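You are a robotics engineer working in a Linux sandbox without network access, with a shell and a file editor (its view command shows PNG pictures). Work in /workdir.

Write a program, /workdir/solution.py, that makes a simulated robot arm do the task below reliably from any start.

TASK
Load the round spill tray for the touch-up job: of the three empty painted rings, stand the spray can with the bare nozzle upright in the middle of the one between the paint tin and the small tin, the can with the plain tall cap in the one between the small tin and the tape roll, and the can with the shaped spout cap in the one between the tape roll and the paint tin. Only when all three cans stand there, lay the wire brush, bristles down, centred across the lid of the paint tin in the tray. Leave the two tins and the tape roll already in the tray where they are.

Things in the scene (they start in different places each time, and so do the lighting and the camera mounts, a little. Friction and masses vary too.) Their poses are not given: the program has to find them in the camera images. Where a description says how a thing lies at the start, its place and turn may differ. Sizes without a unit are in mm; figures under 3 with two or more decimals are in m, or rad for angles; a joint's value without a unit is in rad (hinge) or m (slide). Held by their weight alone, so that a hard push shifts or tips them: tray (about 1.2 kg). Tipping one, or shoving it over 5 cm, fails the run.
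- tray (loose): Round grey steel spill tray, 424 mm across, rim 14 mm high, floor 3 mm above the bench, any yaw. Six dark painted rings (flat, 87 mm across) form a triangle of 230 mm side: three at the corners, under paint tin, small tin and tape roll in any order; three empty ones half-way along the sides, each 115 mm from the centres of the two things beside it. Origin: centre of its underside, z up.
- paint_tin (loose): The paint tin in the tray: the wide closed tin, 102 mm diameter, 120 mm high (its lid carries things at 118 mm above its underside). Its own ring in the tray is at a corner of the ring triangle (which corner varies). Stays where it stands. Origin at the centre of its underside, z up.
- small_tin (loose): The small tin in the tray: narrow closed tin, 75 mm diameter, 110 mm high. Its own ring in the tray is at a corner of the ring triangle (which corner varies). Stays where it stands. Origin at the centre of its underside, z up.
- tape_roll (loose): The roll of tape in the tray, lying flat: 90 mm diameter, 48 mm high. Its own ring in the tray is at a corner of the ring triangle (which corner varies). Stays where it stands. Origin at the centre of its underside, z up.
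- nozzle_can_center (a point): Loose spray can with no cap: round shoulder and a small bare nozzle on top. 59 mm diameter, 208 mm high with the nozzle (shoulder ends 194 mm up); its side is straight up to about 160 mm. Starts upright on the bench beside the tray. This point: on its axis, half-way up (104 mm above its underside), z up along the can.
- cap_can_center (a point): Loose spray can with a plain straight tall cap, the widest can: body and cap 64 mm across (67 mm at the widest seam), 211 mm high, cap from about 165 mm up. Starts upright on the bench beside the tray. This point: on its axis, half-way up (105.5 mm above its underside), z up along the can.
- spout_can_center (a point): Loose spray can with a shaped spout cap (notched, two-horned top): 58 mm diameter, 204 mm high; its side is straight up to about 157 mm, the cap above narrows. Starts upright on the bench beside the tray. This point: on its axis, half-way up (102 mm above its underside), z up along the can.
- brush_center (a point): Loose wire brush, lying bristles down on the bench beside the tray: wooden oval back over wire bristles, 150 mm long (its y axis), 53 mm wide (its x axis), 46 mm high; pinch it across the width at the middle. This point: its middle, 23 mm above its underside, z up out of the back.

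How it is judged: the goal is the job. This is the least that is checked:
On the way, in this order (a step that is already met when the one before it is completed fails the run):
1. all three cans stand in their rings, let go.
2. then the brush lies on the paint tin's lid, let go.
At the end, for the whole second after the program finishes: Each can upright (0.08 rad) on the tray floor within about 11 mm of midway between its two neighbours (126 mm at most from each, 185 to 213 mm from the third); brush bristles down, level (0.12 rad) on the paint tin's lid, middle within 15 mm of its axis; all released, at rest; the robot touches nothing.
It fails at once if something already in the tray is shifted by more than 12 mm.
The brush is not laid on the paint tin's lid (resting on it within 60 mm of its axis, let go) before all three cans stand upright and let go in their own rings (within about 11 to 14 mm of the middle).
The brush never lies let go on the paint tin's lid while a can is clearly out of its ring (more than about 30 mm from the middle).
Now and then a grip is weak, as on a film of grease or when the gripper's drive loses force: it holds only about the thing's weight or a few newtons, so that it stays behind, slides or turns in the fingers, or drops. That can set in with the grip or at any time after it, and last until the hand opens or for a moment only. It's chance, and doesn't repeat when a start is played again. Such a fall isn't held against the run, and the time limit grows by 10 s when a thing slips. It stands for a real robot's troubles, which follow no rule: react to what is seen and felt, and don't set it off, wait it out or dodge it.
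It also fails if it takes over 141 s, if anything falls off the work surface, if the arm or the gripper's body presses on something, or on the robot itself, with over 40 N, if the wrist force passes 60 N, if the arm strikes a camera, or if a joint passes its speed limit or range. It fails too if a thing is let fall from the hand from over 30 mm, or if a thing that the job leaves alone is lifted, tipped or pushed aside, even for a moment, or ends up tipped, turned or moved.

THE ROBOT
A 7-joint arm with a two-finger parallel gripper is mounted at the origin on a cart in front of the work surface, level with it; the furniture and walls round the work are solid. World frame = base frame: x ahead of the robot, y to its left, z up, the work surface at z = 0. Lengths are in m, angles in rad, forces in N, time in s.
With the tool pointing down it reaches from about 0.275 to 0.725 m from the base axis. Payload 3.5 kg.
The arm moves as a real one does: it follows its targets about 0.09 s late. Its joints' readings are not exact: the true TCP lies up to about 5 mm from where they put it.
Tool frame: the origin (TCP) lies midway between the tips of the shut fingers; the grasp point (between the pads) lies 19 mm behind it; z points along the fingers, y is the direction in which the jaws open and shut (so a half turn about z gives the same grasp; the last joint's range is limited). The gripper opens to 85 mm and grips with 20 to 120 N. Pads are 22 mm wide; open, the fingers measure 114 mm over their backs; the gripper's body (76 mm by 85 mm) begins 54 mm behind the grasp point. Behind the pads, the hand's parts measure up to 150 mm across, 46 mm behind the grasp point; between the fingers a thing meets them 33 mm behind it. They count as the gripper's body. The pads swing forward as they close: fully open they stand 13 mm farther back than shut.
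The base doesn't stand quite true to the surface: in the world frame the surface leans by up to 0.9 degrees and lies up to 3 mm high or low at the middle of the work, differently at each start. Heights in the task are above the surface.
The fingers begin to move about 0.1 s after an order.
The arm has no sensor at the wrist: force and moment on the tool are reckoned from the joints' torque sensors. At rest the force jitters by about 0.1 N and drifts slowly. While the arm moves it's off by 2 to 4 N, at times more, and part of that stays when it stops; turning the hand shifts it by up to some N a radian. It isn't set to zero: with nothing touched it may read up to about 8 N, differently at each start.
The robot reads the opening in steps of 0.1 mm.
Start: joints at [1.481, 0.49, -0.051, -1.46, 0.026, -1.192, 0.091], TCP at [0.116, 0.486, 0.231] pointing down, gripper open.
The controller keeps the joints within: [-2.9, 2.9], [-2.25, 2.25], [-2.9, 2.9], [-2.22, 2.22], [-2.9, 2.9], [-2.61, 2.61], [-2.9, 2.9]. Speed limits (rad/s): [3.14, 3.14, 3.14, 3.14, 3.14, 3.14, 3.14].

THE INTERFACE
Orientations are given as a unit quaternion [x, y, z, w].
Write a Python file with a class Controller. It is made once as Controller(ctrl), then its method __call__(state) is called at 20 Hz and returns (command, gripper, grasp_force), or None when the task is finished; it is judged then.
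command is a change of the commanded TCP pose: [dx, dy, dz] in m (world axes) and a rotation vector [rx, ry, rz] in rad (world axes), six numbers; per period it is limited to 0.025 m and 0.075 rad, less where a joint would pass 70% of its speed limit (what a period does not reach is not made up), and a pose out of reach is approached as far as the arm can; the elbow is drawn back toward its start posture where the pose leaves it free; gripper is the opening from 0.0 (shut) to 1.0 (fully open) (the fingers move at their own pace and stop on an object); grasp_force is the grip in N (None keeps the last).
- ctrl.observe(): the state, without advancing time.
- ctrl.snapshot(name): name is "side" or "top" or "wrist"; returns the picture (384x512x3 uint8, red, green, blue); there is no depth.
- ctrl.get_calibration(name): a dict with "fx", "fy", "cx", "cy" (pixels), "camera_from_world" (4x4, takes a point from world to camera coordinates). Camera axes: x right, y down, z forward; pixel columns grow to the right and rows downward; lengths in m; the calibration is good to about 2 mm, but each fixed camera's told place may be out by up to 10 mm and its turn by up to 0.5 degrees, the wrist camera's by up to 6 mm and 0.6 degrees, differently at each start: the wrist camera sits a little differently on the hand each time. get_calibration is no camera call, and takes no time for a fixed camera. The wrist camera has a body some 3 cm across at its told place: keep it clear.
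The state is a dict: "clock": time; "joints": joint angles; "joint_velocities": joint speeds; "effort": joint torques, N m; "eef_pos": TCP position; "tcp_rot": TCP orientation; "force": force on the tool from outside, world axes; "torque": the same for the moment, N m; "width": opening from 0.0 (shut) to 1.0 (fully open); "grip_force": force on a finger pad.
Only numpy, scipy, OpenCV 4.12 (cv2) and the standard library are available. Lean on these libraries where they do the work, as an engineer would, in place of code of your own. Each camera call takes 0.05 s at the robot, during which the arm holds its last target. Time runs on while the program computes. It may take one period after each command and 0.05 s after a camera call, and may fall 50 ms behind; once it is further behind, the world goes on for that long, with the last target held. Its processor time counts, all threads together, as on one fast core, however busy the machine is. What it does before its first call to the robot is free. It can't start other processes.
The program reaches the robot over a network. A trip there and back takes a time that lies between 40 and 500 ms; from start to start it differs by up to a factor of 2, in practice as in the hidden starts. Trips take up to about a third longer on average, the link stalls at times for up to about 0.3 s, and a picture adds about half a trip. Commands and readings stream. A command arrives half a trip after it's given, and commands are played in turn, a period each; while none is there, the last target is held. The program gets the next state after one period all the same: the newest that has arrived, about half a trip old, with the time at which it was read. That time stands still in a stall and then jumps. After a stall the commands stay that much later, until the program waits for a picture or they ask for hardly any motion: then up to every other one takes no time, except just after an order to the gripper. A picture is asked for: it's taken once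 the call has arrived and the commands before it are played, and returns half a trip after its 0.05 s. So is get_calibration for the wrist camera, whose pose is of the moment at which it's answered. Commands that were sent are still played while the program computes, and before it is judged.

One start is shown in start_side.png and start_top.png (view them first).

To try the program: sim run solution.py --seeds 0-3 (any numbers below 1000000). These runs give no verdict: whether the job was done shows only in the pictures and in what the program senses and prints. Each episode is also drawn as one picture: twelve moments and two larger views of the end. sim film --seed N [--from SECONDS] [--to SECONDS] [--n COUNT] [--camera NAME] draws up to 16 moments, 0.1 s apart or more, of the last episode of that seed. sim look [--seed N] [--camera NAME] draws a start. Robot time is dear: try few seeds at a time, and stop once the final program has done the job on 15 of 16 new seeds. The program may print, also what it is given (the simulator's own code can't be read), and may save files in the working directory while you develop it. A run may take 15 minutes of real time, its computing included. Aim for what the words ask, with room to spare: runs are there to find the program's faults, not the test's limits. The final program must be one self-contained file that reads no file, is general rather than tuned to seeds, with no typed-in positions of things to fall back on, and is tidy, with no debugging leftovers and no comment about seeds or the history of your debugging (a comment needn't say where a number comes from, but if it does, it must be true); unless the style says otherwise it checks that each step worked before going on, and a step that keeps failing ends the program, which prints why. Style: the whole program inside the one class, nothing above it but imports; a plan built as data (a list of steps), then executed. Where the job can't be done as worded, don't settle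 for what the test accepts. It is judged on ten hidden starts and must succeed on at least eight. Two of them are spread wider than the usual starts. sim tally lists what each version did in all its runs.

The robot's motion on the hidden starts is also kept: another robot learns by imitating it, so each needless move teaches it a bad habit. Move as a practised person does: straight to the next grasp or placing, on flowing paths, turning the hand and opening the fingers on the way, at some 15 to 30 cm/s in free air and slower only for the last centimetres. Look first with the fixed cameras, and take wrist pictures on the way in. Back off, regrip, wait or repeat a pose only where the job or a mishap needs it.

View /workdir/start_side.png

View /workdir/start_top.png

```bash
cd /workdir; ls -la; sim --help; sim run --help; sim look --help; sim film --help; nproc; python3 -V
```

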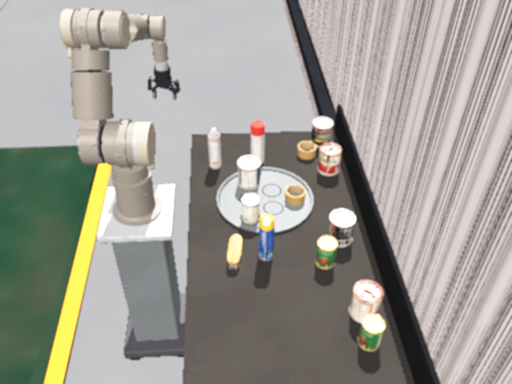

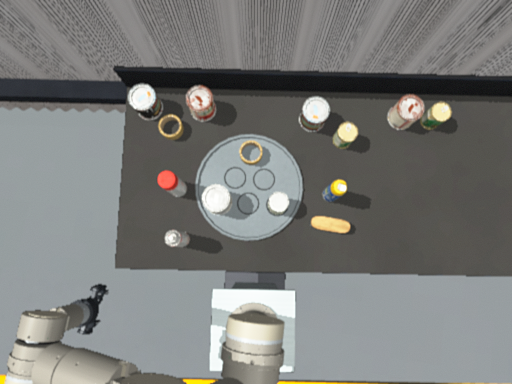

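```text
total 532
drwxr-xr-x  3 agent agent   4096 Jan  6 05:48 .
drwxr-xr-x 23 root  root    4096 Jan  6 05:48 ..
drwxr-xr-x  2 agent agent   4096 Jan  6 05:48 pics
-rw-r--r--  1 agent agent 251316 Jan  1  1970 start_side.png
-rw-r--r--  1 agent agent 274738 Jan  1  1970 start_top.png
usage: sim [-h] {run,look,film,tally} ...

positional arguments:
  {run,look,film,tally}

options:
  -h, --help            show this help message and exit
usage: sim run [-h] [--seeds SEEDS] [--film] program

positional arguments:
  program

options:
  -h, --help     show this help message and exit
  --seeds SEEDS
  --film
usage: sim look [-h] [--seed SEED] [--camera CAMERA]

options:
  -h, --help       show this help message and exit
  --seed SEED
  --camera CAMERA
usage: sim film [-h] [--seed SEED] [--from START] [--to STOP] [--n N]
                [--camera CAMERA]

options:
  -h, --help       show this help message and exit
  --seed SEED
  --from START
  --to STOP
  --n N
  --camera CAMERA
4
Python 3.13.15
```

```bash
cd /workdir; for s in 0 1 2; do sim look --seed $s; done; sim look --seed 0 --camera wrist; ls pics; sim tally; python3 -c "import cv2, scipy, numpy; print(cv2.__version__, scipy.__version__, numpy.__version__)"; pip list 2>/dev/null
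```

```text
picture: /workdir/pics/look_1.png
picture: /workdir/pics/look_2.png
picture: /workdir/pics/look_3.png
picture: /workdir/pics/look_4.png
look_1.png
look_2.png
look_3.png
look_4.png
no runs yet
4.12.0 1.16.1 2.3.5
```

View /workdir/pics/look_1.png

View /workdir/pics/look_2.png

View /workdir/pics/look_3.png

View /workdir/pics/look_4.png

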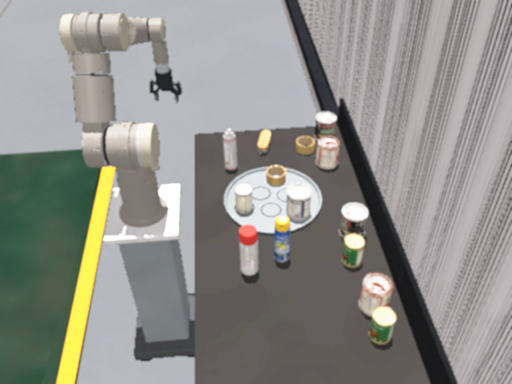

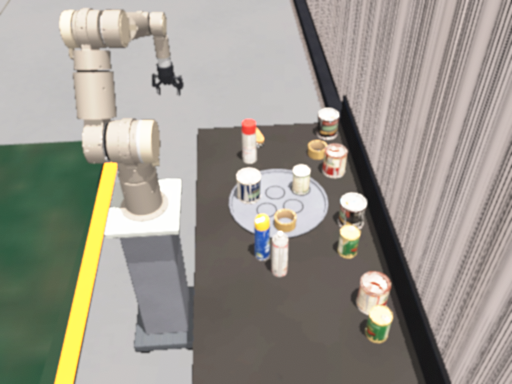

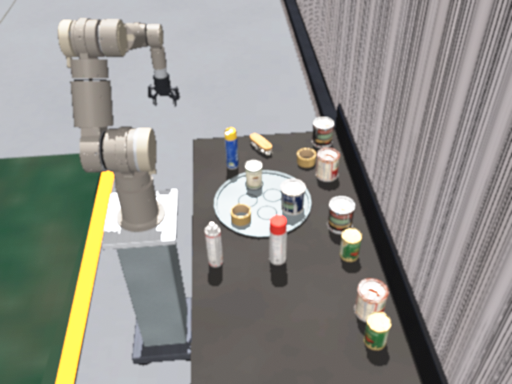

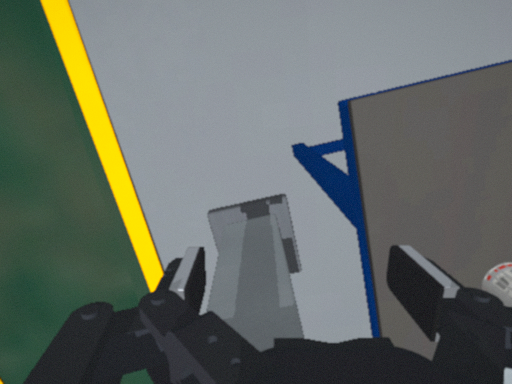

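```bash
cd /workdir; mkdir -p data; cat > probe.py <<'E'
import numpy as np, cv2, pickle, time, os, glob
class Controller:
    def __init__(s, ctrl):
        s.c=ctrl
    def __call__(s, st):
        d={'st':st}
        for n in ('top','side','wrist'):
            d[n]=s.c.snapshot(n); d[n+'_cal']=s.c.get_calibration(n)
            print(n, s.c.observe()['clock'])
        k=len(glob.glob('/workdir/data/p*.pkl'))
        h=abs(hash(d['top'].tobytes()))%100000
        pickle.dump(d,open('/workdir/data/p%05d.pkl'%h,'wb'))
        print(h); 
        np.set_printoptions(precision=4,suppress=True)
        if k==0: print(st); print([d[n+'_cal'] for n in ('top','side','wrist')])
        return None
E
time sim run probe.py --seeds 0-3; ls data pics
```

```text
seed 0: ran (2.05 s)
  peaks (forces smoothed over 0.04 s; joint_speed as a share of its limit): {'wrist_N': 0.26, 'joint_speed': 0.0}
  printed:
    top 0.1583
    side 0.375
    wrist 0.7
    45440
seed 1: ran (1.81 s)
  peaks (forces smoothed over 0.04 s; joint_speed as a share of its limit): {'wrist_N': 0.06, 'joint_speed': 0.0}
  printed:
    top 0.1167
    side 0.2583
    wrist 0.475
    72600
seed 2: ran (1.88 s)
  peaks (forces smoothed over 0.04 s; joint_speed as a share of its limit): {'wrist_N': 0.25, 'joint_speed': 0.0}
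  printed:
    top 0.125
    side 0.3
    wrist 0.55
    80743
    {'clock': 0.0, 'joints': array([ 1.4814,  0.4979, -0.0489, -1.4665,  0.0267, -1.1922,  0.0911]), 'joint_velocities': array([ 0.0011,  0.0054,  0.0027, -0.004 ,  0.0011,  0.    ,  0.0001]), 'effort': array([  0.0919, -67.351 ,  -7.9153,  23.9368,  -2.5564,  -0.0583,
            -0.0491]), 'eef_pos': array([0.1147, 0.4826, 0.2252]), 'tcp_rot': array([ 0.7847,  0.6198, -0.0057,  0.0045]), 'force': array([-0.1773, -0.5176, -4.1105]), 'torque': array([ 0.1211,  0.3002, -0.0463]), 'grip_force': 0.0, 'width': 0.9998360655737705}
    [{'fx': 394.2708011077001, 'fy': 394.2708011077001, 'cx': 261.481832821975, 'cy': 195.12740421187638, 'camera_from_world': array([[-0.0298, -0.9994, -0.0181,  0.0105],
           [-0.9906,  0.032 , -0.1331,  0.5098],
           [ 0.1336,  0.0139, -0.9909,  1.5055],
           [ 0.    ,  0.    ,  0.    ,  1.    ]])}, {'fx': 522.7086564734232, 'fy': 522.7086564734232, 'cx': 259.1867562131108, 'cy': 188.80966393895886, 'camera_from_world': array([[ 0.9963, -0.0854, -0.0085, -0.5163],
           [-0.0616, -0.643 , -0.7634,  0.121 ],
           [ 0.0598,  0.7611, -0.6459,  2.2395],
           [ 0.    ,  0.    ,  0.    ,  1.    ]])}, {'fx': 301.81505265380946, 'fy': 301.81505265380946, 'cx': 251.86066909013036, 'cy': 192.1894465082992, 'camera_from_world': array([[ 0.9727, -0.2322,  0.0002,  0.0192],
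           [-0.2235, -0.9356,  0.2733,  0.4434],
           [-0.0633, -0.2658, -0.9619,  0.5059],
           [ 0.    ,  0.    ,  0.    ,  1.    ]])}]
seed 3: ran (1.93 s)
  peaks (forces smoothed over 0.04 s; joint_speed as a share of its limit): {'wrist_N': 0.17, 'joint_speed': 0.0}
  printed:
    top 0.1333
    side 0.3167
    wrist 0.5917
    34382
4 run
data:
p34382.pkl
p45440.pkl
p72600.pkl
p80743.pkl

pics:
look_1.png
look_2.png
look_3.png
look_4.png

real	0m7.431s
user	0m0.030s
sys	0m0.015s
```

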